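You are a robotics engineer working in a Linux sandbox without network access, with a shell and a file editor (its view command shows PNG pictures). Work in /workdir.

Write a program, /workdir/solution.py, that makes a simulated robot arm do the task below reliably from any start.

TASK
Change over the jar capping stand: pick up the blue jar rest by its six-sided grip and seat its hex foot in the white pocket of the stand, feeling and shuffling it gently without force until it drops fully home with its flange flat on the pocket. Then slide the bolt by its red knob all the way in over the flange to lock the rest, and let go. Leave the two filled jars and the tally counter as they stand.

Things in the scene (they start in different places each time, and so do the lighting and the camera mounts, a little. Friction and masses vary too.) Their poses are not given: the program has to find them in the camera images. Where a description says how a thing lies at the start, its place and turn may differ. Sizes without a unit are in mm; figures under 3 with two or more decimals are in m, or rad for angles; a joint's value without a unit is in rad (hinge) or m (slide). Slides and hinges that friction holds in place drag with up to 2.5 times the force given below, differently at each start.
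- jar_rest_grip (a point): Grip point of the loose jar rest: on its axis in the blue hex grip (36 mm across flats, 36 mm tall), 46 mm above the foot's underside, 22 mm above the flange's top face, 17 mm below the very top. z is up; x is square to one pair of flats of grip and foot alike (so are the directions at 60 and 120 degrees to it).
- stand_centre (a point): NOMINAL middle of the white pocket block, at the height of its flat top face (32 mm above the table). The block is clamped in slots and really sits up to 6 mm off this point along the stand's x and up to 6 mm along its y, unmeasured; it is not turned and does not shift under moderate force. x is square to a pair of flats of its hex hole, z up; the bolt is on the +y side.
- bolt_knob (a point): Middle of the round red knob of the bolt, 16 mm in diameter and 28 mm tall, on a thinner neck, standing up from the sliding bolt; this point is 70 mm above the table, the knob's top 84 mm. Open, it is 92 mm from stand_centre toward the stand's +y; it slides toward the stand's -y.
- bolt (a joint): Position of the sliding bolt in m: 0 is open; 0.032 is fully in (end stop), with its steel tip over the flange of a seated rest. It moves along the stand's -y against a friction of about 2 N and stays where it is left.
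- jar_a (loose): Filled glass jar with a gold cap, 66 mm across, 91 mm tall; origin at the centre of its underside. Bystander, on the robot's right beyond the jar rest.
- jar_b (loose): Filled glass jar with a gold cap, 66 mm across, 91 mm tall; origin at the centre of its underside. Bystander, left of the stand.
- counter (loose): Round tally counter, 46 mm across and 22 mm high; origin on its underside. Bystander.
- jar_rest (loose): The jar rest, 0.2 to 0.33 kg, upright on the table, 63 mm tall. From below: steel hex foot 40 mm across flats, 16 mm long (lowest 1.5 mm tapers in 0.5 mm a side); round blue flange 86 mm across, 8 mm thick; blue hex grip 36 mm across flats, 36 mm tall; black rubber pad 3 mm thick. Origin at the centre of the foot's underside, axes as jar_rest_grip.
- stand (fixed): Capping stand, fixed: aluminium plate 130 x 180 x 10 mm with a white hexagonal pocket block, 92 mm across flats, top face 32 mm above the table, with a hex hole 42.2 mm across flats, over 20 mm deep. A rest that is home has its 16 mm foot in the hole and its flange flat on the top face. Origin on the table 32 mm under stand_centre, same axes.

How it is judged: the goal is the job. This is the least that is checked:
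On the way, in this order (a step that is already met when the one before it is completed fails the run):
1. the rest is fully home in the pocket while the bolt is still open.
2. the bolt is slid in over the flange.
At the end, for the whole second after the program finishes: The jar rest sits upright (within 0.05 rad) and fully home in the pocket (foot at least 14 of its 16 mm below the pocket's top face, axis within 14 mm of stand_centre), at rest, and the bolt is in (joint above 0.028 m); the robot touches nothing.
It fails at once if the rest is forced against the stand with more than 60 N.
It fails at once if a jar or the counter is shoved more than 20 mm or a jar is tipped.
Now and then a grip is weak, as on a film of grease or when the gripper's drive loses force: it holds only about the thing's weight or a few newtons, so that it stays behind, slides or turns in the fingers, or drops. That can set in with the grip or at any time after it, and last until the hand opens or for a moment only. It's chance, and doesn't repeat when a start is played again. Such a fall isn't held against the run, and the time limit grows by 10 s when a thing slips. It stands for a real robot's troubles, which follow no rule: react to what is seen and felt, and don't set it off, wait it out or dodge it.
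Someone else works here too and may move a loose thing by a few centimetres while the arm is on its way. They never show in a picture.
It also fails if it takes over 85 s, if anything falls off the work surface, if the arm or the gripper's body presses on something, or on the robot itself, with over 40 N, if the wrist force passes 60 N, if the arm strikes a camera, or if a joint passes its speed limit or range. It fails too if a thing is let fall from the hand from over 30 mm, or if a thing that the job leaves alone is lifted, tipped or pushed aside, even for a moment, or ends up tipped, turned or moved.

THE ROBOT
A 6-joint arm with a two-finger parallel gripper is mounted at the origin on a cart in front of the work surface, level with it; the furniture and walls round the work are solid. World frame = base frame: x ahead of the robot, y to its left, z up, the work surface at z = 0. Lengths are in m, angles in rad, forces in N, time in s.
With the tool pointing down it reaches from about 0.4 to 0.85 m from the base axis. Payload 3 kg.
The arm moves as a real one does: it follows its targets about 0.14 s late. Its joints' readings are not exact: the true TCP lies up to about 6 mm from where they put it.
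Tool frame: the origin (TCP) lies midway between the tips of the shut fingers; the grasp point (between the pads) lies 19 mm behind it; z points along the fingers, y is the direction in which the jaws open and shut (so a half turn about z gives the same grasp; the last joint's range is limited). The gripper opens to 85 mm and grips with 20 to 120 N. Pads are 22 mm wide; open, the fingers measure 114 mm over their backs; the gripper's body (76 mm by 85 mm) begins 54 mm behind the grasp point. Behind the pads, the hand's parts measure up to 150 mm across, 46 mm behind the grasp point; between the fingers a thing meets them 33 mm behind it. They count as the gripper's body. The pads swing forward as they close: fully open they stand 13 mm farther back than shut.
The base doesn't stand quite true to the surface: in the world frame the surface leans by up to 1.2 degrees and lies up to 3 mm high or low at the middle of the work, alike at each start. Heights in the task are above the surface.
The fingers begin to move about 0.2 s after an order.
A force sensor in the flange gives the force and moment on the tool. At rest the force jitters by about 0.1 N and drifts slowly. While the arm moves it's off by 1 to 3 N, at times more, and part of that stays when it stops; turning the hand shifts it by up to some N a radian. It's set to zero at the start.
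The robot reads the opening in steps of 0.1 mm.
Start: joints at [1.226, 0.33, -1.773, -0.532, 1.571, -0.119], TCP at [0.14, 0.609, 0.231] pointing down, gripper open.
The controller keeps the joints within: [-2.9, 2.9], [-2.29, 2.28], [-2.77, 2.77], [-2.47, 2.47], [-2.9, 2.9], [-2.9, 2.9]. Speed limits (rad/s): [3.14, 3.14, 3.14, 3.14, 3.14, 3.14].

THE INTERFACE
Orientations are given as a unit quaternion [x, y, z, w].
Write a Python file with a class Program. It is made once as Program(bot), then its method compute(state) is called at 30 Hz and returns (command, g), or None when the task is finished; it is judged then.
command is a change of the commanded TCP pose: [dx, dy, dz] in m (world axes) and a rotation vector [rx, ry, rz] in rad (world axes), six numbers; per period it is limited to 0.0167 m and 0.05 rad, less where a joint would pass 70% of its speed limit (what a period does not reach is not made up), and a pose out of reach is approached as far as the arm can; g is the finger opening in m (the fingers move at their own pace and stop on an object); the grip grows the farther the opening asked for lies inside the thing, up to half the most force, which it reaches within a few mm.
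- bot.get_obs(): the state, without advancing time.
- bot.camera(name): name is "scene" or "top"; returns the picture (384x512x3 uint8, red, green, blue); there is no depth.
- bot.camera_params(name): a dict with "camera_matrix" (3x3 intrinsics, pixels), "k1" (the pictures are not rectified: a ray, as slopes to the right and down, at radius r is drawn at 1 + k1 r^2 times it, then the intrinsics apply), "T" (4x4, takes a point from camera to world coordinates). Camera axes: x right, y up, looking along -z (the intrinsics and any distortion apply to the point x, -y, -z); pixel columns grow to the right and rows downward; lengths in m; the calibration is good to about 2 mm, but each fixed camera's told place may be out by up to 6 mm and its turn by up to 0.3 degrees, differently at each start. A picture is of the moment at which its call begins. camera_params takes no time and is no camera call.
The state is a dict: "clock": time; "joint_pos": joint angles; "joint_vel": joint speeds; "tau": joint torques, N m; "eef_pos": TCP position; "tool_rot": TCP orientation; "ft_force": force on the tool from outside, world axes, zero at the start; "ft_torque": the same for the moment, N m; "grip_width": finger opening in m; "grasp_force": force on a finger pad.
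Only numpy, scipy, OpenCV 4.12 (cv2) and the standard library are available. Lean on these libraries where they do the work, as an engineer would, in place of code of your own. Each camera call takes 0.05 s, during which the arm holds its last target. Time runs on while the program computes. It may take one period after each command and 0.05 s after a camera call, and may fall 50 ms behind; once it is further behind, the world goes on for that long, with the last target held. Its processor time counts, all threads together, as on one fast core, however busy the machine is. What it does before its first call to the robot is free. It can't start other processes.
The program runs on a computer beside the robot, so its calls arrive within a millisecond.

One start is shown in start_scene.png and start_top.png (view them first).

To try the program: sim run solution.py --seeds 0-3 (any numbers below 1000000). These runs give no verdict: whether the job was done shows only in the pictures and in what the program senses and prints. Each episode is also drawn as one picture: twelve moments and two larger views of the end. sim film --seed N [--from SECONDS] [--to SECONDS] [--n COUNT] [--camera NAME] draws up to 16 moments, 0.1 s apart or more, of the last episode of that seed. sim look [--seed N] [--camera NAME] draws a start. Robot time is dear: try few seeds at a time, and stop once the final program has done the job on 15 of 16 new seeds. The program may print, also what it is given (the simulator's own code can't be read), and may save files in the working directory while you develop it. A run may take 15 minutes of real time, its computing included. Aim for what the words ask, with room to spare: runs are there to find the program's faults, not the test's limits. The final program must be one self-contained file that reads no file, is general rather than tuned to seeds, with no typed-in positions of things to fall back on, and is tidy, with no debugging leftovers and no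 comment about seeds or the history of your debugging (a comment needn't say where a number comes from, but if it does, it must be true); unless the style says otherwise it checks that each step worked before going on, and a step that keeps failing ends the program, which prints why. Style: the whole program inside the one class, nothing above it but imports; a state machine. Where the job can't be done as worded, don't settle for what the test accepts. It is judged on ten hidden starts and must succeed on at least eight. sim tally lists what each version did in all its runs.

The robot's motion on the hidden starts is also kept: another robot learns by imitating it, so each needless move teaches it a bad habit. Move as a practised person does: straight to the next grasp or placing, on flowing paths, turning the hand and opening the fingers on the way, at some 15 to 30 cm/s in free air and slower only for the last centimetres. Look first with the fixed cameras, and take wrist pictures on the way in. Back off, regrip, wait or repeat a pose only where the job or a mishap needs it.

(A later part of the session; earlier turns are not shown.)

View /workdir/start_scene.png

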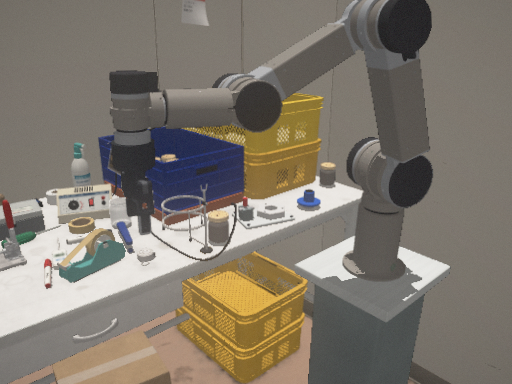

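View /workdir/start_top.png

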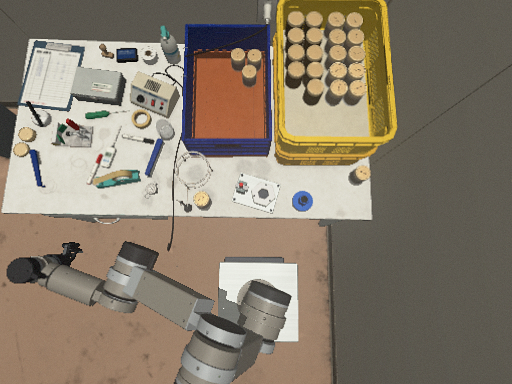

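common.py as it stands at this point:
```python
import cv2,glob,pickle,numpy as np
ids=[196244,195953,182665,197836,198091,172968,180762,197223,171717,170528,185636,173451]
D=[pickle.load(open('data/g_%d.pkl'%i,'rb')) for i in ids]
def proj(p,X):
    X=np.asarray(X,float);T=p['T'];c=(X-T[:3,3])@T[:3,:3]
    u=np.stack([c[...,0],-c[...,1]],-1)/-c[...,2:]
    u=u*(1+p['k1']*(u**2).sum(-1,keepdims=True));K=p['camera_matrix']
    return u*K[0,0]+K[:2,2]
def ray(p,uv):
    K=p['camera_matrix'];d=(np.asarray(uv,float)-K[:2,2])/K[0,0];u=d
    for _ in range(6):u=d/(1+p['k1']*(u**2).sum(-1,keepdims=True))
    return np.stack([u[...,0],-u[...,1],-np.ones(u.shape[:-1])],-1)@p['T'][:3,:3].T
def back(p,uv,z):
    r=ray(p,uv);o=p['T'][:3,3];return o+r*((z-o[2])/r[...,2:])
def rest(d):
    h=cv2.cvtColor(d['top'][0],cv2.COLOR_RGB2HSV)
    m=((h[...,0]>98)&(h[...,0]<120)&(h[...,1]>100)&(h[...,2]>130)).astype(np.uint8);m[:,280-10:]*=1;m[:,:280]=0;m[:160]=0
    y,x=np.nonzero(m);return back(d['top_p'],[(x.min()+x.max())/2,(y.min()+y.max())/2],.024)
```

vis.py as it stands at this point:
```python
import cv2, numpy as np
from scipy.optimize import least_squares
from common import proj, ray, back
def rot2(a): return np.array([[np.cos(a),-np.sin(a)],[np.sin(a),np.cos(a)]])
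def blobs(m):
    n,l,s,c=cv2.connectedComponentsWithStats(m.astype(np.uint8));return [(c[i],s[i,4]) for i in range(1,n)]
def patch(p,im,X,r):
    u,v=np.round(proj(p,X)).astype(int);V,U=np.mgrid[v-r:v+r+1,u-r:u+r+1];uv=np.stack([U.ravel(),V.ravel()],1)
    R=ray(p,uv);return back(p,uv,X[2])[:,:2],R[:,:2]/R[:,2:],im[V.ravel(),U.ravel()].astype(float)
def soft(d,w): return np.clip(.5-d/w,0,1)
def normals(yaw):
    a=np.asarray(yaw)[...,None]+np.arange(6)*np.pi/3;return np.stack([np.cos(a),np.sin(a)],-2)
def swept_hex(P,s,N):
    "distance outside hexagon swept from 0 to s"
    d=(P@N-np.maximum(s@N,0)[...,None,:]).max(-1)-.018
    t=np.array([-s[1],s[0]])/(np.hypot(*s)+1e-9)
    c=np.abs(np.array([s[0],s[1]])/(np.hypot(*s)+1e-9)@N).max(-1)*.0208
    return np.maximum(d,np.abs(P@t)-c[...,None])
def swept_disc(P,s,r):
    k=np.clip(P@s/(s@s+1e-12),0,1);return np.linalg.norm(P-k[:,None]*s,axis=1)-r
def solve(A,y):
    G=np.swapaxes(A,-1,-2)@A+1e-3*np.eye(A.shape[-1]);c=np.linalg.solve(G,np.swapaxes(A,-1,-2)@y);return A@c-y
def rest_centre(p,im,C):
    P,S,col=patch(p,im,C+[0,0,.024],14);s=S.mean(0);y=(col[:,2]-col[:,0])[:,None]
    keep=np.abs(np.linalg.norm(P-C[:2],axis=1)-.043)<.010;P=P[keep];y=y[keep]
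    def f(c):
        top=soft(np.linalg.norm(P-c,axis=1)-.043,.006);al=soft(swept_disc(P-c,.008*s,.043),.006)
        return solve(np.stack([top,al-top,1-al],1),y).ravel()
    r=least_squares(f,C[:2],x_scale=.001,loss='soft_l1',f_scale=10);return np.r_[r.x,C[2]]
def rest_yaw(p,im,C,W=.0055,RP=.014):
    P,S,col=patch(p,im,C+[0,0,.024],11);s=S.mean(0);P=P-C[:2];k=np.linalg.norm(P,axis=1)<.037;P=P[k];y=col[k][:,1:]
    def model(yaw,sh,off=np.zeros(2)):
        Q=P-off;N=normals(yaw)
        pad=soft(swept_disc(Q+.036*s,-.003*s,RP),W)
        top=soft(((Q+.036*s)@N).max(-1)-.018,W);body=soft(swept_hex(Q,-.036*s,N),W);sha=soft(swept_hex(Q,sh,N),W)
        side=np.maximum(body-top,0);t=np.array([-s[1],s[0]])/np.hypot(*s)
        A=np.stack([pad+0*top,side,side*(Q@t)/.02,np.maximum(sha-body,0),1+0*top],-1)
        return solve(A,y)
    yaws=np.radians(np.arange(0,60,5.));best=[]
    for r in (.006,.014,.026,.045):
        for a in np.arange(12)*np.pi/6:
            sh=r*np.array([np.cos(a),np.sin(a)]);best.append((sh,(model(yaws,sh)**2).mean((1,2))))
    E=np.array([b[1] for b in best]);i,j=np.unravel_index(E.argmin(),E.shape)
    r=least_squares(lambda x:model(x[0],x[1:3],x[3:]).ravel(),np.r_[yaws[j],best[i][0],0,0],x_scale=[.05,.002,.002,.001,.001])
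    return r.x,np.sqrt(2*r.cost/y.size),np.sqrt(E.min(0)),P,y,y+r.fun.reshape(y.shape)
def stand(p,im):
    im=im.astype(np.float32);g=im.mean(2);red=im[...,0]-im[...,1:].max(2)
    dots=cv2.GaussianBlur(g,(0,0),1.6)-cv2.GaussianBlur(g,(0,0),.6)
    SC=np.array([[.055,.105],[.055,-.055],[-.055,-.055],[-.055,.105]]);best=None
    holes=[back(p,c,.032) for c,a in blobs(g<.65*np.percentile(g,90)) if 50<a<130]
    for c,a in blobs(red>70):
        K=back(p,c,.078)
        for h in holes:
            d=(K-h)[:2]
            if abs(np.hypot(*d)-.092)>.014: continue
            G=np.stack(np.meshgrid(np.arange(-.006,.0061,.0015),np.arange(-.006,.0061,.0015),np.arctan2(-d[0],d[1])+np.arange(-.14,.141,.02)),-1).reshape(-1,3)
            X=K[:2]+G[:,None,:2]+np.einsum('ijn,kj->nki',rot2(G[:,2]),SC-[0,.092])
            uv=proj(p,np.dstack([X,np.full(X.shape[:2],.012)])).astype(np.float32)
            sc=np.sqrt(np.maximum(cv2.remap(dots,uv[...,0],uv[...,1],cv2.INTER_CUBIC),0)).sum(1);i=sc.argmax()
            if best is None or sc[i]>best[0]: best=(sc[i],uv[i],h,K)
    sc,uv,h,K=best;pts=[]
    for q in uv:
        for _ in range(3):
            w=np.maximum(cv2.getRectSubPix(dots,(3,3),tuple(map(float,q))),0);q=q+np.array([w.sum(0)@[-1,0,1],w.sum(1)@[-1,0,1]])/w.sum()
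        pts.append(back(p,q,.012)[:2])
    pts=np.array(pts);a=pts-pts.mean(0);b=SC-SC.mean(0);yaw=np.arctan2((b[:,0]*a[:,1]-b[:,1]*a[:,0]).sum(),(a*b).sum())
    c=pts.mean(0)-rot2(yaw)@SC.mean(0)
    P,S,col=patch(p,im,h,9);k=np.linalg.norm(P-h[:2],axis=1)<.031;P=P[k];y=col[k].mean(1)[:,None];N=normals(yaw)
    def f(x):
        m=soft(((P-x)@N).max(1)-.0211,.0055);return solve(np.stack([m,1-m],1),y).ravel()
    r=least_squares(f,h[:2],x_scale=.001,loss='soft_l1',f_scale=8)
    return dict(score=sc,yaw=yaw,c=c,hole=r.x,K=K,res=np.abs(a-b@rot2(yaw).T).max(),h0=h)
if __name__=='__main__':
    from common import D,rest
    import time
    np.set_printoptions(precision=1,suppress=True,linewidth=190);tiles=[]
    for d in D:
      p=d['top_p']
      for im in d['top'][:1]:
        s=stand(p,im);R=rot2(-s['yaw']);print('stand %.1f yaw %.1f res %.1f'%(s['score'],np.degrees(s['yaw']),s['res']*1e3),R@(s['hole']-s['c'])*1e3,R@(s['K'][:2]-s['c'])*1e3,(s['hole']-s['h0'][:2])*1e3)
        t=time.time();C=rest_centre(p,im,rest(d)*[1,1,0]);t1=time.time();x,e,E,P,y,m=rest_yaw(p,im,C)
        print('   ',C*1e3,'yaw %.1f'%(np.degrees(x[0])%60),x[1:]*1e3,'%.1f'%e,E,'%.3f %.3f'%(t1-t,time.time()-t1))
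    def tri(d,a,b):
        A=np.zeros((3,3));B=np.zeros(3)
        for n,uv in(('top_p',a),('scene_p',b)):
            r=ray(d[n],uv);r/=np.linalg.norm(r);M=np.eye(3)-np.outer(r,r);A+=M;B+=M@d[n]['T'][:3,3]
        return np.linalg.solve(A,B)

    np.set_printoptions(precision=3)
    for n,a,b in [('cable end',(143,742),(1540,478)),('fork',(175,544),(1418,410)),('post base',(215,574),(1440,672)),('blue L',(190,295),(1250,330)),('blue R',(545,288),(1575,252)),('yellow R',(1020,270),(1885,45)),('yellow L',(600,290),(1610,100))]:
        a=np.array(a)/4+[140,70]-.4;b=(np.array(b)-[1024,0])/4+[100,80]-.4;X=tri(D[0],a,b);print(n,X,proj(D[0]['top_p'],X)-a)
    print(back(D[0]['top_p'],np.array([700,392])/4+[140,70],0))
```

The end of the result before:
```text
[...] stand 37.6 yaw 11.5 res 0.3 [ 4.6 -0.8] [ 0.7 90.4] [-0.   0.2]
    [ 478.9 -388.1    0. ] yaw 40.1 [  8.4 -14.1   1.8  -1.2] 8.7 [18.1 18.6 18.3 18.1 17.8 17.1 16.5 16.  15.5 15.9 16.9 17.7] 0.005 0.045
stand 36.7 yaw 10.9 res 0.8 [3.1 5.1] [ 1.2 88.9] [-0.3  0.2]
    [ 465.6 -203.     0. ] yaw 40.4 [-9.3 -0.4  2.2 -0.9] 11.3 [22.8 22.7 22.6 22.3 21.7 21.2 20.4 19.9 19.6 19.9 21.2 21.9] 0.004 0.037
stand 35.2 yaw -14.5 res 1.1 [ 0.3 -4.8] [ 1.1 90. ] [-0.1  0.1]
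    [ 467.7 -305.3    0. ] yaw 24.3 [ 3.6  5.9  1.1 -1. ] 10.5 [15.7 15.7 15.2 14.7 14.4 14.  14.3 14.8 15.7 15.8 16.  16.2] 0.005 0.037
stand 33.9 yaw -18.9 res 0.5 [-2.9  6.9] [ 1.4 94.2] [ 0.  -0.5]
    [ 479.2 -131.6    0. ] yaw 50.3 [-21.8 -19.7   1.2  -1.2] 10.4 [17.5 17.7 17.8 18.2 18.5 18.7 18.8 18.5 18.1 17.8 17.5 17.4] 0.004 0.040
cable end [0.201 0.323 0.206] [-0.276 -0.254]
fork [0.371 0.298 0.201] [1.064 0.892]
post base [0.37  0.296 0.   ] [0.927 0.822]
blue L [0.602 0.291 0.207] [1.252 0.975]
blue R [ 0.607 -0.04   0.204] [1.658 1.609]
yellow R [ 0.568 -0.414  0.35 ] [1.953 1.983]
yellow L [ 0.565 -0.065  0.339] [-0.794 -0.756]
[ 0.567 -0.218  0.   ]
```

```bash
cd /workdir; cat > v2.py <<'E'
from vis import *
from common import *
np.set_printoptions(precision=1,suppress=True,linewidth=190)
Cs=[rest_centre(d['top_p'],d['top'][0],rest(d)*[1,1,0]) for d in D]
for W in (.004,.005,.0065):
  for RP in (.013,.014,.015):
    r=[rest_yaw(d['top_p'],d['top'][0],C,W,RP) for d,C in zip(D,Cs)]
    print(W,RP,np.mean([a[1] for a in r]).round(2),np.degrees([a[0][0] for a in r])%60,np.mean([a[0][3:] for a in r],0)*1e3)
t=[]
for d,C in zip(D,Cs):
    x,e,E,P,y,m=rest_yaw(d['top_p'],d['top'][0],C,.005,.014)
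    uv=np.round(proj(d['top_p'],np.c_[P+C[:2],0*P[:,0]+.024])).astype(int);uv-=uv.min(0)
    o=[]
    for v in (y,m,128+3*(y-m)):
        a=np.zeros((21,21));a[uv[:,1],uv[:,0]]=v[:,1];o.append(a)
    t.append(np.vstack(o))
cv2.imwrite('z.png',cv2.resize(np.vstack([np.hstack(t[:6]),np.hstack(t[6:])]).clip(0,255).astype(np.uint8),None,fx=11,fy=11,interpolation=cv2.INTER_NEAREST))
E
python3 v2.py
```

View /workdir/z.png

```text
0.004 0.013 15.28 [34.  49.1 11.6 25.2 22.1  1.2 29.4 48.7 39.5 40.  25.4 48. ] [ 1.4 -0.8]
0.004 0.014 11.91 [33.9 49.1 13.3 23.7 21.7  0.6 30.7 48.5 41.1 40.6 25.  49.3] [ 1.3 -0.7]
0.004 0.015 10.76 [34.3 45.   9.9 23.5 21.6  0.7 29.8 48.  40.3 40.7 25.  50.1] [ 1.3 -0.8]
0.005 0.013 13.98 [33.6 46.  10.6 22.  23.9  1.2 29.7 49.5 40.7 40.5 24.8 50.7] [ 1.6 -0.9]
0.005 0.014 10.54 [33.2 48.9 10.4 22.1 21.8  1.8 29.8 48.9 40.2 40.6 24.1 50.1] [ 1.4 -0.8]
0.005 0.015 9.77 [33.5 48.9 10.  22.2 21.6  2.1 29.9 48.8 40.8 40.5 23.9 49.7] [ 1.4 -0.8]
0.0065 0.013 12.39 [33.4 46.2  9.8 22.8 21.3  2.  28.2 51.4 40.1 39.4 25.1 52. ] [ 1.7 -1. ]
0.0065 0.014 9.2 [33.3 44.3  9.1 22.5 21.   1.8 28.5 49.9 40.5 39.4 24.9 51.7] [ 1.6 -1. ]
0.0065 0.015 9.43 [33.4 46.3  9.4 22.5 21.   2.2 27.9 50.6 40.5 39.4 24.3 49.5] [ 1.5 -0.9]
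```

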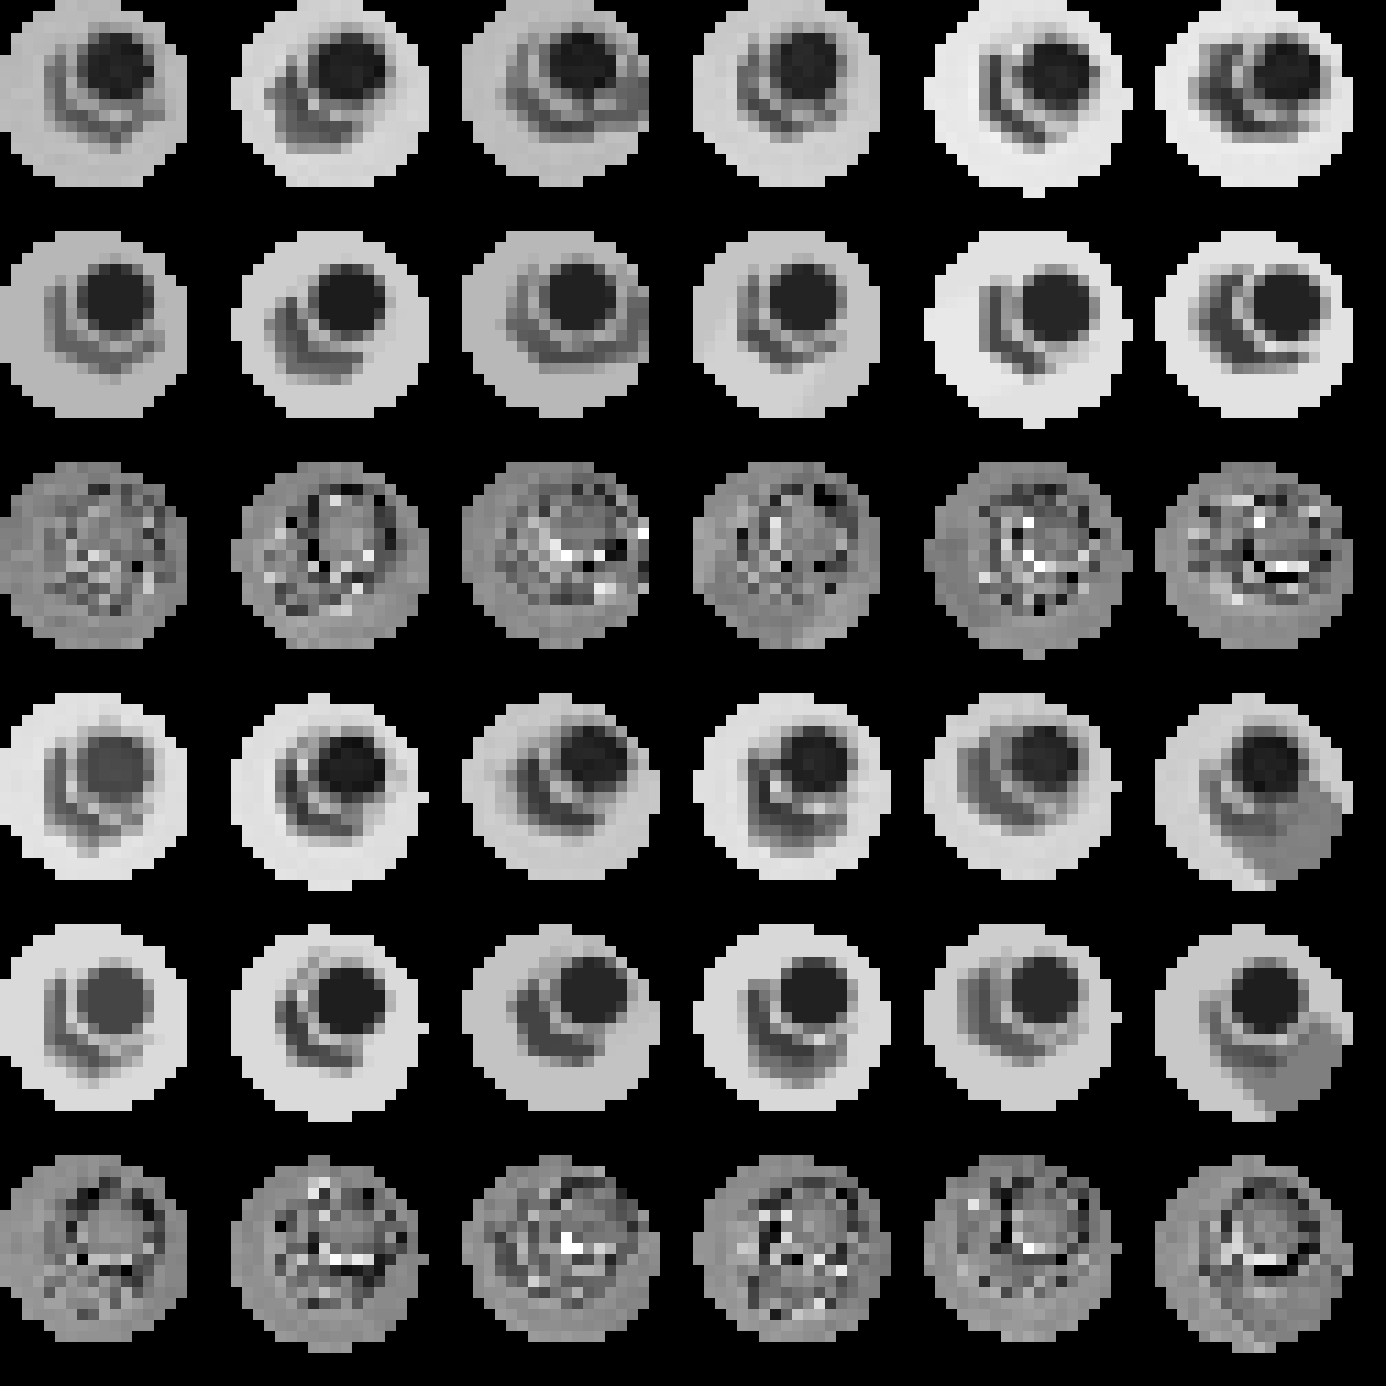

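```bash
cd /workdir; python3 - <<'E'
c=open('common.py').read();v=open('vis.py').read()
src="import cv2,pickle,numpy as np\nfrom scipy.spatial.transform import Rotation as Ro\n"+c[c.index('def proj'):]+v[:v.index("if __name__")].replace("from common import proj, ray, back","")
open('lib.txt','w').write(src)
E
cat > p1.txt <<'E'
class Program:
    def __init__(s,bot):
        s.bot=bot;s.gen=s.run();s.log=[];s.pics=[];s.g=.085;s.tag='start';s.P={n:bot.camera_params(n) for n in('top','scene')}
    def compute(s,st):
        s.st=st
        if not s.log:
            s.p=st['eef_pos'].copy();s.R=Ro.from_quat(st['tool_rot']);m=s.R.as_matrix();s.yaw=np.arctan2(m[1,0],m[0,0]);s.cp=s.p.copy()
        try: next(s.gen)
        except StopIteration:
            pickle.dump(dict(log=s.log,pics=s.pics,P=s.P,info=s.info),open('/workdir/data/p_%d.pkl'%int(s.P['top']['T'][0,3]*1e6),'wb'));return None
        d=s.p-s.cp;d*=min(1,.016/(np.linalg.norm(d)+1e-9));s.cp+=d
        r=(Ro.from_euler('z',s.yaw)*Ro.from_euler('x',np.pi)*s.R.inv()).as_rotvec();r*=min(1,.045/(np.linalg.norm(r)+1e-9));s.R=Ro.from_rotvec(r)*s.R
        s.log.append(dict(st,tag=s.tag,cmd=s.cp.copy(),yaw=s.yaw))
        return np.r_[d,r],s.g
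    def pic(s,n):
        st=s.bot.get_obs();im=s.bot.camera(n);s.pics.append((n,s.tag,st,im));return im
    def go(s,p,yaw,T):
        p0=s.p.copy();y0=s.yaw;t0=s.st['clock']
        while True:
            u=min(1,(s.st['clock']-t0+1/30)/T);k=u*u*(3-2*u);s.p=p0+k*(np.array(p)-p0);s.yaw=y0+k*(yaw-y0);yield
            if u>=1:return
    def wait(s,T):
        for _ in range(int(T*30)):yield
    def run(s):
        im=s.pic('top');s.pic('scene');p=s.P['top'];S=stand(p,im)
        C=rest_centre(p,im,rest(dict(top=[im],top_p=p))*[1,1,0]);x=rest_yaw(p,im,C,.0055,.0145)[0]
        yaw=(x[0]+np.pi/2+np.pi/6)%(np.pi/3)-np.pi/6
        s.info=dict(S=S,C=C,x=x,yaw=yaw);print(s.info)
        yield
        s.tag='fly';p0=s.p.copy();y0=s.yaw;t0=s.bot.get_obs()['clock'];B=np.array([p0,[.38,.42,.33],[.46,C[1]+.1,.28],[C[0],C[1],.11]]);n=0
        while True:
            u=min(1,(s.bot.get_obs()['clock']-t0+1/30)/4.5);k=u*u*(3-2*u);s.p=np.array([(1-k)**3,3*k*(1-k)**2,3*k*k*(1-k),k**3])@B;s.yaw=y0+k*(yaw-y0);yield
            n+=1
            if u>.5 and n%4==0:s.pic(('top','scene')[n//4%2])
            if u>=1:break
        s.g=.075;s.tag='down';yield from s.go([C[0],C[1],.040],yaw,.9);yield from s.wait(.5);s.pic('top');s.pic('scene')
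        s.tag='close';s.g=.02;yield from s.wait(1.3);s.pic('top');s.pic('scene');print('w',s.st['grip_width'],s.st['grasp_force'])
        s.tag='lift';yield from s.go([C[0],C[1],.09],yaw,.7);yield from s.wait(.5);s.pic('top');s.pic('scene');print('w',s.st['grip_width'])
        y2=(S['yaw']+np.pi/2-yaw+np.pi/6)%(np.pi/3)-np.pi/6+yaw
        s.tag='carry';yield from s.go([*S['hole'],.09],y2,1.6);yield from s.wait(.6);s.pic('top');s.pic('scene')
        s.tag='touch';f0=s.st['ft_force'].copy()
        while s.st['ft_force'][2]-f0[2]<3 and s.p[2]>.045:
            s.p=s.p-[0,0,.008/30];yield
        s.tag='hold';yield from s.wait(.7);s.pic('top');s.pic('scene')
        s.tag='spiral';c=s.p.copy()
        for i in range(150):
            f=s.st['ft_force']-f0;a=i*2*np.pi/45;r=i/150*.005
            if np.hypot(*f[:2])>15:break
            s.p=np.array([c[0]+r*np.cos(a),c[1]+r*np.sin(a),s.p[2]+np.clip((f[2]-5)*2e-5,-3e-4,3e-4)]);yield
        s.tag='end';yield from s.wait(.5);s.pic('top');s.pic('scene')
E
cat lib.txt p1.txt > proto.py; sim run proto.py --seeds 0-2; ls pics
cat > pl.py <<'E'
import pickle,sys,numpy as np
np.set_printoptions(precision=2,suppress=True,linewidth=200)
d=pickle.load(open(sys.argv[1],'rb'));k=int(sys.argv[2]);tags=sys.argv[3:]
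for l in d['log'][::k]:
    if not tags or l['tag'] in tags:print('%.2f %-7s'%(l['clock'],l['tag']),l['eef_pos']*1e3,(l['cmd']-l['eef_pos'])*1e3,l['ft_force'],l['ft_torque'],'%.1f %.1f'%(l['grip_width']*1e3,l['grasp_force']))
E
python3 -c "import matplotlib" 
```

```text
seed 0: ran (18.95 s)
  peaks (forces smoothed over 0.04 s; joint_speed as a share of its limit): {'wrist_N': 25.74, 'joint_speed': 0.3}
  printed:
    {'S': {'score': np.float32(36.95174), 'yaw': np.float64(-0.33938491161781564), 'c': array([0.4436657 , 0.01356984]), 'hole': array([0.44889794, 0.01786583]), 'K': array([0.47439343, 0.09984158, 0.078     ]), 'res': np.float64(0.0005021313100745939), 'h0': array([0.44883259, 0.01786655, 0.032     ])}, 'C': array([ 0.48595973, -0.22234962,  0.        ]), 'x': array([ 0.59823033, -0.00094992, -0.00486416,  0.00204346, -0.00063637]), 'yaw': np.float64(0.074631551725587)}
    w 0.03445 59.34748213738203
    w 0.03445
seed 1: ran (21.12 s)
  peaks (forces smoothed over 0.04 s; joint_speed as a share of its limit): {'wrist_N': 29.94, 'joint_speed': 0.27}
  printed:
    {'S': {'score': np.float32(34.574833), 'yaw': np.float64(0.31403051605808563), 'c': array([0.44794552, 0.03206066]), 'hole': array([0.44651423, 0.02997626]), 'K': array([0.42130065, 0.11587042, 0.078     ]), 'res': np.float64(0.00044756382974413256), 'h0': array([0.44604616, 0.03029568, 0.032     ])}, 'C': array([ 0.4482088 , -0.14901878,  0.        ]), 'x': array([ 8.10881074e-01, -4.92105980e-03,  5.90833481e-03,  2.32877943e-03,
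           -7.87981290e-04]), 'yaw': np.float64(0.28728229809398653)}
    w 0.034556 59.52548434725031
    w 0.034556
seed 2: ran (21.08 s)
  peaks (forces smoothed over 0.04 s; joint_speed as a share of its limit): {'wrist_N': 13.63, 'joint_speed': 0.34}; upsets: ['jar_rest was moved 19 mm at 3.7 s']
  printed:
    {'S': {'score': np.float32(36.132717), 'yaw': np.float64(-0.2866599775167026), 'c': array([0.46586527, 0.04353676]), 'hole': array([0.46808932, 0.04672526]), 'K': array([0.49350082, 0.13317435, 0.078     ]), 'res': np.float64(0.0007828560334761231), 'h0': array([0.46886558, 0.04747362, 0.032     ])}, 'C': array([ 0.45146116, -0.30530541,  0.        ]), 'x': array([ 0.1610405 , -0.00067711, -0.01796775,  0.00115429, -0.00065303]), 'yaw': np.float64(-0.36255828011886015)}
    w 0.034026 59.265455597487744
    w 0.03392
seed 0 drawn, picture: /workdir/pics/film_17_0.png
seed 1 drawn, picture: /workdir/pics/film_17_1.png
seed 2 drawn, picture: /workdir/pics/film_17_2.png
3 run
film_17_0.png
film_17_1.png
film_17_2.png
Traceback (most recent call last):
  File "<string>", line 1, in <module>
    import matplotlib
ModuleNotFoundError: No module named 'matplotlib'
```

View /workdir/pics/film_17_0.png

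```bash
cd /workdir; cat > pm.py <<'E'
from common import *
import sys
rows=[]
for f in sys.argv[1:]:
  d=pickle.load(open(f,'rb'))
  for cam in('top','scene'):
    t=[]
    for n,tag,st,im in d['pics']:
        if n!=cam:continue
        X=d['info']['C']+[0,0,.05] if tag in('start','fly','down','close','lift') else np.r_[d['info']['S']['hole'],.06]
        u,v=np.round(proj(d['P'][n],X)).astype(int);a=cv2.resize(im[v-35:v+30,u-27:u+27,::-1],None,fx=2.3,fy=2.3,interpolation=cv2.INTER_CUBIC)
        cv2.putText(a,'%s %.1f %d'%(tag,st['clock'],st['eef_pos'][2]*1e3),(0,10),0,.38,(0,0,255));t.append(a)
    t=t[-16:];t+=[0*t[0]]*(16-len(t));rows.append(np.hstack(t))
cv2.imwrite('z.png',np.vstack(rows))
E
python3 pm.py data/p_196244.pkl data/p_195953.pkl data/p_182665.pkl; python3 pl.py data/p_196244.pkl 4
```

View /workdir/z.png

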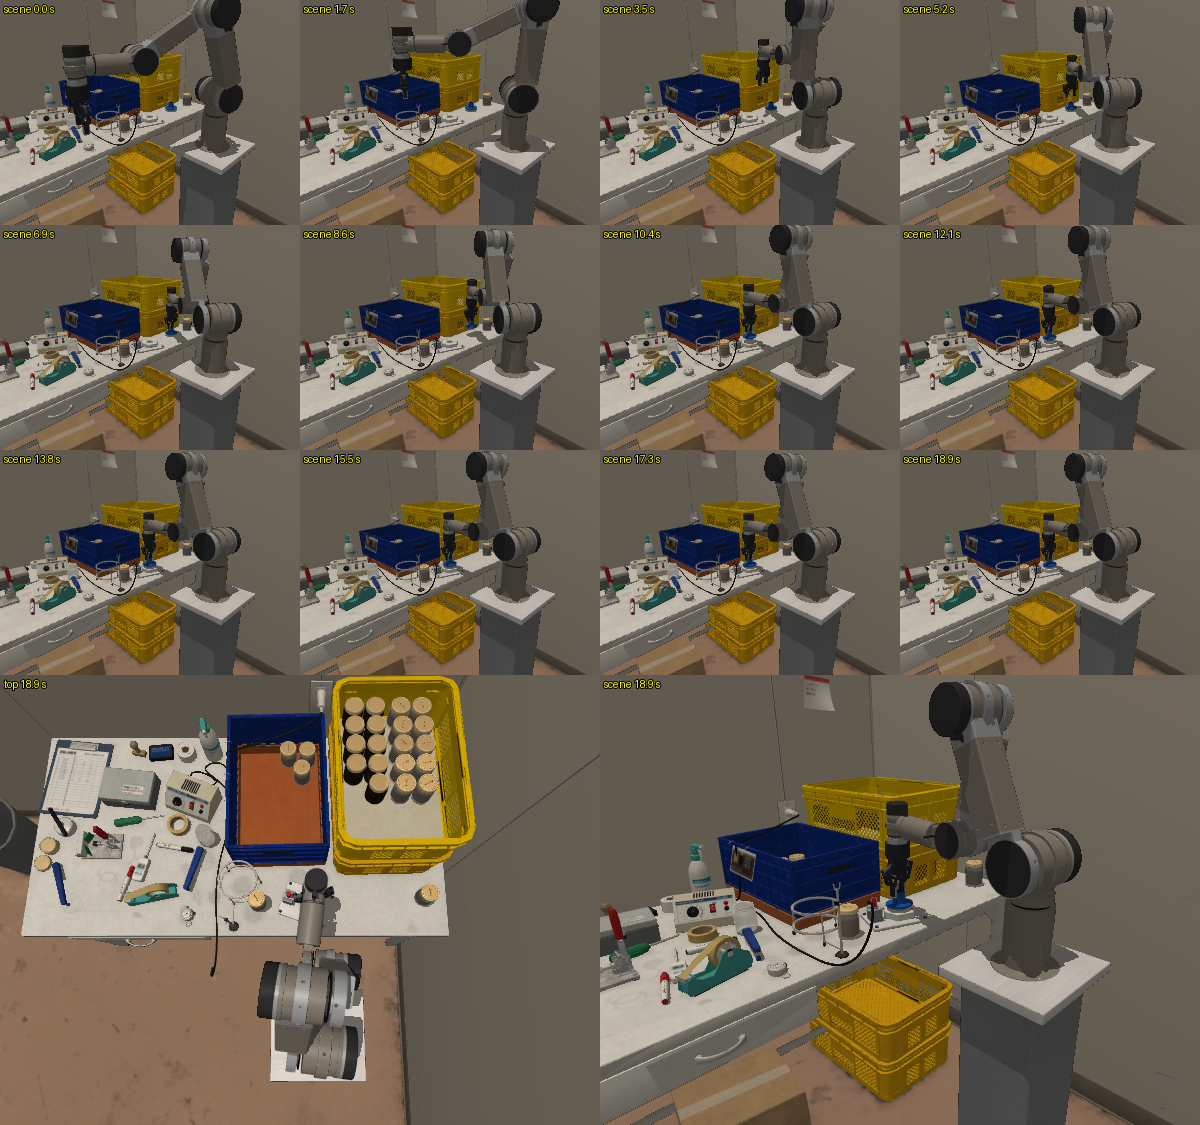

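```text
0.00 start   [139.73 608.94 230.74] [0. 0. 0.] [0. 0. 0.] [-0. -0.  0.] 85.4 0.0
0.23 fly     [139.72 608.94 230.73] [ 1.87 -1.47  0.77] [-0.06 -0.02 -0.07] [0.   0.01 0.  ] 85.4 0.0
0.37 fly     [140.07 608.9  231.55] [ 6.9  -5.81  2.16] [-0.84  0.55 -0.45] [0.01 0.03 0.01] 85.0 0.0
0.50 fly     [144.95 605.74 234.45] [10.62 -9.96  2.7 ] [-0.5   0.24 -0.46] [0.   0.02 0.01] 85.0 0.0
0.63 fly     [153.56 599.28 238.25] [ 13.43 -13.89   3.37] [-0.52  0.99 -0.38] [0.02 0.02 0.  ] 85.0 0.0
0.77 fly     [164.5  588.8  241.78] [ 16.34 -17.07   5.06] [-1.45  0.59  0.79] [ 0.03  0.03 -0.  ] 85.0 0.0
0.90 fly     [177.89 575.59 246.57] [ 18.79 -20.97   5.95] [-0.14  0.35 -0.64] [ 0.03 -0.01 -0.01] 85.0 0.0
1.03 fly     [193.29 559.14 251.98] [ 20.8  -25.25   6.37] [0.37 1.02 0.44] [ 0.03 -0.01 -0.  ] 85.0 0.0
1.17 fly     [210.35 539.28 257.77] [ 22.31 -29.88   6.3 ] [ 0.72  0.47 -0.64] [ 0.01 -0.01  0.  ] 85.0 0.0
1.30 fly     [228.65 515.82 263.56] [ 23.3  -34.63   5.8 ] [-0.09  0.27 -0.36] [ 0.02 -0.02 -0.  ] 85.0 0.0
1.43 fly     [247.78 488.61 268.99] [ 23.82 -39.32   4.96] [ 1.5  -0.57 -0.34] [ 0.01 -0.04 -0.01] 85.0 0.0
1.57 fly     [267.38 457.71 273.8 ] [ 23.89 -43.79   3.81] [ 0.89  0.2  -0.34] [ 0.   -0.05 -0.01] 85.0 0.0
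1.70 fly     [287.08 423.29 277.75] [ 23.54 -47.87   2.37] [ 1.92 -0.35 -0.25] [-0.01 -0.05 -0.01] 85.0 0.0
1.83 fly     [306.55 385.65 280.58] [ 22.85 -51.43   0.72] [ 2.3   0.01 -0.31] [-0.   -0.07 -0.01] 85.0 0.0
1.97 fly     [325.52 345.18 282.13] [ 21.88 -54.37  -1.11] [ 3.95 -1.17 -0.38] [-0.02 -0.11 -0.03] 85.0 0.0
2.10 fly     [343.73 302.43 282.24] [ 20.68 -56.53  -3.07] [ 2.98 -1.15  0.42] [-0.05 -0.11 -0.02] 85.0 0.0
2.23 fly     [360.98 257.98 280.78] [ 19.32 -57.85  -5.07] [ 3.45 -0.65  0.18] [-0.04 -0.11 -0.02] 85.0 0.0
2.37 fly     [376.84 212.41 277.41] [ 18.15 -58.21  -6.79] [ 3.6  -1.91 -0.62] [-0.08 -0.15 -0.02] 85.0 0.0
2.55 fly     [392.53 156.89 269.64] [ 20.21 -63.46  -8.39] [ 4.42 -1.27  0.07] [-0.01 -0.15 -0.03] 85.0 0.0
2.73 fly     [410.13  98.28 263.81] [ 18.61 -64.96 -15.08] [ 5.3  -1.35 -0.98] [-0.05 -0.15 -0.03] 85.0 0.0
2.92 fly     [426.27  38.49 252.07] [ 15.73 -59.46 -18.03] [ 5.77  0.14 -0.15] [ 0.11 -0.14 -0.04] 85.0 0.0
3.10 fly     [440.   -17.08 237.48] [ 13.03 -52.17 -19.97] [ 6.18 -1.76  1.  ] [-0.06 -0.17 -0.05] 85.0 0.0
3.28 fly     [449.41 -65.71 218.74] [ 12.58 -44.93 -18.95] [ 6.2  -3.75  0.36] [-0.09 -0.18 -0.06] 85.0 0.0
3.47 fly     [ 456.67 -106.99  198.9 ] [ 12.47 -37.76 -17.3 ] [ 5.52 -4.    0.4 ] [-0.11 -0.18 -0.05] 85.0 0.0
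3.65 fly     [ 464.02 -141.54  180.88] [ 10.69 -30.04 -17.09] [ 5.72 -4.98 -0.36] [-0.17 -0.21 -0.07] 85.0 0.0
3.83 fly     [ 469.67 -168.46  163.38] [  9.26 -23.19 -16.17] [ 7.11 -5.32  0.66] [-0.13 -0.23 -0.06] 85.0 0.0
4.02 fly     [ 473.89 -188.78  147.09] [  8.13 -17.02 -14.37] [ 6.28 -5.    0.42] [-0.18 -0.23 -0.07] 85.0 0.0
4.20 fly     [ 478.14 -203.58  133.28] [  6.   -11.43 -12.09] [ 7.36 -7.05  0.93] [-0.23 -0.25 -0.06] 85.0 0.0
4.38 fly     [ 482.26 -213.78  122.01] [ 3.17 -6.49 -8.59] [ 5.83 -6.9  -0.25] [-0.25 -0.21 -0.08] 85.0 0.0
4.57 fly     [ 484.68 -219.55  114.14] [ 1.27 -2.75 -4.06] [ 7.19 -7.24 -0.27] [-0.25 -0.23 -0.08] 85.0 0.0
4.75 down    [ 485.69 -221.82  110.8 ] [ 0.27 -0.53 -3.2 ] [ 6.75 -7.67  0.21] [-0.25 -0.23 -0.08] 85.0 0.0
4.88 down    [ 486.37 -222.39  108.93] [ -0.41   0.04 -10.61] [ 6.74 -7.43  0.36] [-0.24 -0.22 -0.07] 85.0 0.0
5.02 down    [ 488.41 -223.7   103.01] [ -2.45   1.35 -18.4 ] [ 6.78 -7.58  0.19] [-0.24 -0.21 -0.08] 75.0 0.0
5.15 down    [ 489.31 -224.3    91.2 ] [ -3.35   1.95 -22.02] [ 5.43 -7.96 -0.04] [-0.24 -0.21 -0.08] 75.0 0.0
5.28 down    [ 489.33 -224.32   76.28] [ -3.37   1.97 -21.48] [ 7.33 -7.88 -0.28] [-0.25 -0.22 -0.08] 75.0 0.0
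5.42 down    [ 489.29 -224.3    61.63] [ -3.33   1.95 -17.48] [ 6.36 -7.48 -0.59] [-0.26 -0.21 -0.08] 75.0 0.0
5.55 down    [ 488.79 -223.99   49.71] [-2.83  1.64 -9.71] [ 7.07 -6.97  0.75] [-0.22 -0.24 -0.08] 75.0 0.0
5.68 down    [ 487.46 -223.15   42.87] [-1.5   0.8  -2.87] [ 7.2  -7.92  0.01] [-0.27 -0.23 -0.08] 75.0 0.0
5.82 down    [ 486.85 -222.76   41.28] [-0.89  0.42 -1.28] [ 7.17 -7.26  0.02] [-0.24 -0.23 -0.09] 75.0 0.0
5.95 down    [ 486.52 -222.55   40.92] [-0.56  0.2  -0.92] [ 7.53 -7.7  -0.06] [-0.26 -0.24 -0.09] 75.0 0.0
6.08 close   [ 486.32 -222.43   40.75] [-0.36  0.08 -0.75] [ 7.28 -7.18 -0.32] [-0.24 -0.24 -0.08] 75.0 0.0
6.32 close   [ 486.17 -222.33   40.64] [-0.21 -0.02 -0.64] [ 7.42 -7.43 -0.34] [-0.24 -0.25 -0.08] 75.0 0.0
6.45 close   [ 486.29 -222.08   40.62] [-0.33 -0.27 -0.62] [ 7.31 -7.52 -0.12] [-0.25 -0.25 -0.09] 66.9 0.0
6.58 close   [ 486.28 -222.07   40.61] [-0.32 -0.28 -0.61] [ 7.46 -7.53  0.05] [-0.26 -0.25 -0.09] 47.3 0.0
6.72 close   [ 486.63 -222.19   41.  ] [-0.67 -0.16 -1.  ] [ 5.82 -6.6   5.1 ] [-0.12 -0.01 -0.09] 34.5 59.3
6.85 close   [ 486.63 -222.2    41.  ] [-0.67 -0.15 -1.  ] [ 6.09 -6.45  5.46] [-0.09  0.01 -0.08] 34.5 59.3
6.98 close   [ 486.63 -222.2    41.  ] [-0.67 -0.15 -1.  ] [ 5.86 -6.35  5.41] [-0.09  0.01 -0.08] 34.5 59.3
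7.12 close   [ 486.63 -222.2    41.  ] [-0.67 -0.15 -1.  ] [ 5.96 -6.45  5.34] [-0.08  0.01 -0.08] 34.5 59.3
7.25 close   [ 486.63 -222.2    41.  ] [-0.67 -0.15 -1.  ] [ 5.84 -6.43  5.25] [-0.09  0.01 -0.08] 34.5 59.3
7.38 close   [ 486.63 -222.21   41.  ] [-0.67 -0.14 -1.  ] [ 6.06 -6.61  5.36] [-0.09  0.01 -0.08] 34.5 59.3
7.62 lift    [ 486.63 -222.2    41.  ] [-0.67 -0.15  6.16] [ 5.92 -6.33  5.48] [-0.08  0.   -0.09] 34.5 59.3
7.75 lift    [ 486.32 -222.01   43.02] [-0.36 -0.34 16.66] [ 6.93 -7.39 -3.87] [-0.26 -0.25 -0.09] 34.5 60.2
7.88 lift    [ 485.72 -221.63   54.38] [ 0.24 -0.72 19.38] [ 6.74 -7.3  -2.81] [-0.26 -0.23 -0.08] 34.5 60.2
8.02 lift    [ 484.92 -221.11   67.42] [ 1.04 -1.24 17.83] [ 7.01 -7.83 -3.17] [-0.26 -0.24 -0.09] 34.5 60.2
8.15 lift    [ 483.42 -220.15   78.16] [ 2.54 -2.2  11.84] [ 6.51 -7.87 -3.08] [-0.27 -0.24 -0.08] 34.5 60.3
8.28 lift    [ 483.85 -220.42   85.72] [ 2.11 -1.93  4.28] [ 6.89 -7.35 -2.76] [-0.25 -0.23 -0.08] 34.5 60.3
8.42 lift    [ 485.01 -221.17   88.68] [ 0.95 -1.18  1.32] [ 6.35 -7.51 -3.03] [-0.26 -0.22 -0.08] 34.5 60.3
8.55 lift    [ 485.61 -221.55   89.67] [ 0.35 -0.8   0.33] [ 6.78 -7.23 -3.37] [-0.25 -0.23 -0.08] 34.5 60.3
8.68 carry   [ 485.94 -221.76   90.12] [-0.03 -0.28 -0.12] [ 6.59 -7.53 -3.55] [-0.26 -0.22 -0.07] 34.5 60.3
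8.92 carry   [ 486.41 -222.05   91.34] [-3.2  17.5  -1.34] [ 6.35 -7.89 -3.42] [-0.27 -0.21 -0.08] 34.5 60.3
9.05 carry   [ 484.01 -211.4    91.14] [-3.84 26.59 -1.14] [ 6.02 -9.03 -3.29] [-0.33 -0.21 -0.08] 34.5 60.3
9.18 carry   [ 481.27 -191.53   90.92] [-4.92 31.46 -0.92] [ 6.93 -8.81 -2.45] [-0.31 -0.23 -0.08] 34.5 60.3
9.32 carry   [ 477.81 -166.68   90.71] [-5.79 34.71 -0.71] [ 7.08 -7.35 -2.97] [-0.24 -0.24 -0.08] 34.5 60.3
9.45 carry   [ 473.77 -139.15   90.67] [-6.34 36.91 -0.67] [ 7.26 -7.83 -2.29] [-0.28 -0.23 -0.08] 34.5 60.3
9.58 carry   [ 469.34 -109.88   90.68] [-6.5  37.39 -0.68] [ 7.16 -7.63 -2.66] [-0.25 -0.23 -0.08] 34.5 60.3
9.72 carry   [464.8  -80.22  90.7 ] [-6.29 35.82 -0.7 ] [ 6.35 -7.44 -3.68] [-0.24 -0.23 -0.08] 34.5 60.4
9.85 carry   [460.39 -51.79  90.72] [-5.7  32.13 -0.72] [ 6.84 -7.04 -2.32] [-0.23 -0.23 -0.08] 34.5 60.4
9.98 carry   [456.39 -26.26  90.72] [-4.74 26.34 -0.72] [ 6.08 -6.34 -3.68] [-0.22 -0.23 -0.08] 34.5 60.4
10.12 carry   [453.06  -5.27  90.72] [-3.43 18.42 -0.72] [ 7.92 -6.58 -4.04] [-0.19 -0.24 -0.09] 34.5 60.4
10.25 carry   [450.68   9.59  90.71] [-1.78  8.28 -0.71] [ 6.01 -6.27 -2.77] [-0.18 -0.22 -0.08] 34.5 60.4
10.38 carry   [449.47  16.85  90.63] [-0.57  1.02 -0.63] [ 6.34 -6.48 -3.05] [-0.2  -0.2  -0.08] 34.5 60.4
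10.52 carry   [449.21  18.25  90.59] [-0.31 -0.38 -0.59] [ 6.73 -6.29 -3.22] [-0.22 -0.22 -0.07] 34.5 60.4
10.65 carry   [449.12  18.05  90.57] [-0.22 -0.18 -0.57] [ 6.95 -6.51 -2.78] [-0.22 -0.23 -0.08] 34.5 60.4
10.78 carry   [449.13  18.05  90.58] [-0.23 -0.18 -0.58] [ 6.8  -6.74 -2.8 ] [-0.22 -0.22 -0.07] 34.5 60.4
11.02 touch   [449.11  18.06  90.58] [-0.22 -0.19 -1.11] [ 6.9  -6.61 -2.94] [-0.22 -0.23 -0.08] 34.5 60.4
11.15 touch   [449.44  18.01  90.98] [-0.54 -0.14 -2.58] [ 6.36 -6.75 -3.37] [-0.23 -0.21 -0.07] 34.5 60.4
11.28 touch   [450.24  17.91  91.91] [-1.34 -0.05 -4.58] [ 5.87 -7.03 -2.69] [-0.25 -0.18 -0.07] 34.5 60.4
11.42 touch   [449.98  17.94  90.26] [-1.08 -0.08 -3.99] [ 6.51 -7.1  -3.35] [-0.23 -0.21 -0.08] 34.5 60.4
11.55 touch   [449.55  18.    88.16] [-0.65 -0.13 -2.96] [ 6.88 -6.18 -2.83] [-0.22 -0.21 -0.08] 34.5 60.4
11.68 touch   [449.32  18.03  86.52] [-0.42 -0.17 -2.39] [ 6.93 -6.66 -2.28] [-0.22 -0.23 -0.07] 34.5 60.4
11.82 touch   [449.2   18.05  85.17] [-0.3  -0.18 -2.11] [ 7.11 -6.69 -2.89] [-0.21 -0.24 -0.08] 34.5 60.4
11.95 touch   [449.15  18.05  83.98] [-0.25 -0.18 -1.98] [ 7.82 -6.64 -3.01] [-0.22 -0.26 -0.09] 34.5 60.4
12.08 touch   [449.12  18.06  82.86] [-0.22 -0.19 -1.92] [ 7.05 -6.68 -2.7 ] [-0.22 -0.23 -0.07] 34.5 60.4
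12.22 touch   [449.12  18.06  81.78] [-0.22 -0.19 -1.91] [ 6.72 -6.47 -2.83] [-0.22 -0.22 -0.08] 34.5 60.4
12.35 touch   [449.11  18.05  80.7 ] [-0.22 -0.18 -1.9 ] [ 6.57 -6.   -2.41] [-0.19 -0.21 -0.07] 34.5 60.4
12.48 touch   [449.11  18.05  79.63] [-0.21 -0.19 -1.89] [ 7.03 -6.26 -2.31] [-0.21 -0.24 -0.08] 34.5 60.4
12.62 touch   [449.11  18.05  78.56] [-0.22 -0.19 -1.9 ] [ 7.   -6.28 -2.37] [-0.2  -0.23 -0.08] 34.5 60.4
12.75 touch   [449.1   18.06  77.49] [-0.21 -0.19 -1.89] [ 6.63 -6.25 -2.22] [-0.2  -0.23 -0.08] 34.5 60.4
12.88 touch   [449.1   18.05  76.42] [-0.2  -0.19 -1.89] [ 6.98 -6.34 -2.3 ] [-0.21 -0.23 -0.08] 34.5 60.4
13.02 touch   [449.11  18.05  75.36] [-0.21 -0.19 -1.89] [ 7.45 -6.98 -2.53] [-0.24 -0.24 -0.08] 34.5 60.4
13.15 touch   [449.11  18.05  74.3 ] [-0.21 -0.19 -1.9 ] [ 7.35 -6.7  -2.46] [-0.22 -0.24 -0.08] 34.5 60.4
13.28 touch   [449.13  18.05  73.24] [-0.23 -0.18 -1.91] [ 6.03 -7.32 -0.76] [-0.25 -0.14 -0.07] 34.5 60.5
13.42 hold    [449.71  17.98  72.9 ] [-0.81 -0.11 -1.56] [ 2.78 -5.96 10.58] [-0.18  0.36 -0.08] 34.5 61.8
13.55 hold    [449.93  17.96  72.85] [-1.03 -0.09 -1.51] [ 1.39 -5.6  13.49] [-0.14  0.63 -0.05] 34.5 62.1
13.68 hold    [449.96  17.95  72.84] [-1.06 -0.08 -1.51] [ 1.3  -5.5  13.92] [-0.11  0.68 -0.06] 34.5 62.2
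13.82 hold    [449.97  17.95  72.84] [-1.07 -0.09 -1.51] [ 1.35 -5.66 13.94] [-0.11  0.69 -0.06] 34.5 62.2
13.95 hold    [449.96  17.95  72.84] [-1.06 -0.08 -1.5 ] [ 1.   -5.5  13.97] [-0.11  0.7  -0.07] 34.5 62.2
14.18 spiral  [449.97  17.95  72.84] [-1.01 -0.07 -0.81] [ 1.24 -5.63 14.  ] [-0.11  0.7  -0.06] 34.5 62.2
14.32 spiral  [449.97  17.95  72.84] [-0.94  0.07  0.12] [ 1.03 -5.51 14.06] [-0.1   0.7  -0.06] 34.5 62.2
14.45 spiral  [449.97  17.95  72.85] [-1.02  0.25  1.05] [ 0.99 -5.69 14.01] [-0.11  0.69 -0.06] 34.5 62.2
14.58 spiral  [449.74  17.96  72.99] [-1.02  0.34  1.55] [ 5.34 -7.41  6.78] [-0.52 -0.15 -0.09] 34.5 61.5
14.72 spiral  [449.12  18.05  73.22] [-0.71  0.17  1.22] [ 6.79 -6.62 -0.82] [-0.24 -0.37 -0.06] 34.5 60.6
14.85 spiral  [448.95  18.46  73.96] [-0.78 -0.55  0.06] [ 6.61 -6.76 -3.04] [-0.22 -0.22 -0.07] 34.5 60.3
14.98 spiral  [448.28  18.55  73.99] [-0.15 -1.09 -0.42] [ 6.54 -6.51 -3.21] [-0.22 -0.22 -0.08] 34.5 60.3
15.12 spiral  [448.03  18.59  73.85] [ 0.37 -1.59 -0.7 ] [ 6.63 -6.74 -2.93] [-0.23 -0.22 -0.07] 34.5 60.3
15.25 spiral  [448.02  18.59  73.85] [ 0.92 -1.86 -1.12] [ 6.61 -6.63 -2.65] [-0.23 -0.22 -0.07] 34.5 60.3
15.38 spiral  [448.04  18.6   73.87] [ 1.57 -1.78 -1.55] [ 6.47 -6.76 -2.92] [-0.23 -0.22 -0.07] 34.5 60.3
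15.52 spiral  [447.67  18.63  73.06] [ 2.51 -1.34 -1.15] [ 6.04 -7.09 -2.75] [-0.23 -0.21 -0.08] 34.5 60.3
15.65 spiral  [447.39  18.67  71.68] [ 3.03 -0.59 -0.21] [ 7.41 -7.04 -3.21] [-0.23 -0.23 -0.08] 34.5 60.3
15.78 spiral  [448.86  18.49  71.49] [ 1.32  0.44 -0.43] [ 5.16 -5.41 -2.56] [-0.02  0.26 -0.06] 34.5 60.3
15.92 spiral  [449.2   18.47  71.08] [ 0.26  1.1  -0.38] [ 1.88 -4.41 -2.02] [ 0.2   0.85 -0.04] 34.5 60.4
16.05 spiral  [449.55  18.46  71.11] [-1.12  1.29 -0.73] [-0.68 -3.32 -1.89] [ 0.48  1.44 -0.04] 34.5 60.4
16.18 spiral  [449.98  18.42  71.34] [-2.57  0.88 -1.44] [-2.94 -2.19 -4.35] [ 0.79  2.05 -0.02] 34.5 60.2
16.32 spiral  [450.53  18.37  71.62] [-3.79 -0.05 -2.26] [-6.87 -0.67 -4.47] [ 1.14  2.9  -0.02] 34.5 60.2
16.45 spiral  [450.13  18.4   71.43] [-3.42 -1.33 -2.43] [-5.03 -2.35 -1.41] [ 0.74  2.47 -0.04] 34.5 60.6
16.58 spiral  [450.09  18.4   71.21] [-2.71 -2.48 -2.41] [-5.05 -2.12  0.12] [ 0.77  2.52 -0.04] 34.5 60.8
16.72 spiral  [449.86  17.9   70.59] [-1.23 -2.62 -2.  ] [-5.54  0.53 -0.45] [1.29 2.57 0.  ] 34.5 60.7
16.85 spiral  [449.51  17.57  69.76] [ 0.59 -2.17 -1.33] [-4.1   3.35  0.83] [ 2.04  2.3  -0.  ] 34.5 60.8
16.98 spiral  [449.12  17.59  68.88] [ 2.21 -1.25 -0.62] [-2.2   1.05 -0.47] [ 1.62  1.78 -0.01] 34.5 60.8
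17.12 end     [450.26  17.53  68.81] [ 1.29 -0.84 -0.61] [-9.89  7.53  3.86] [ 3.05  3.67 -0.01] 34.5 61.2
17.25 end     [450.62  17.51  68.72] [ 0.93 -0.82 -0.51] [-12.73   9.36   4.36] [3.46 4.19 0.  ] 34.3 61.3
17.38 end     [450.67  17.5   68.69] [ 0.88 -0.82 -0.48] [-12.57   9.3    4.78] [3.53 4.28 0.01] 34.3 61.4
17.52 end     [450.69  17.5   68.69] [ 0.86 -0.81 -0.49] [-12.95   9.34   4.85] [3.53 4.3  0.01] 34.3 61.4
```

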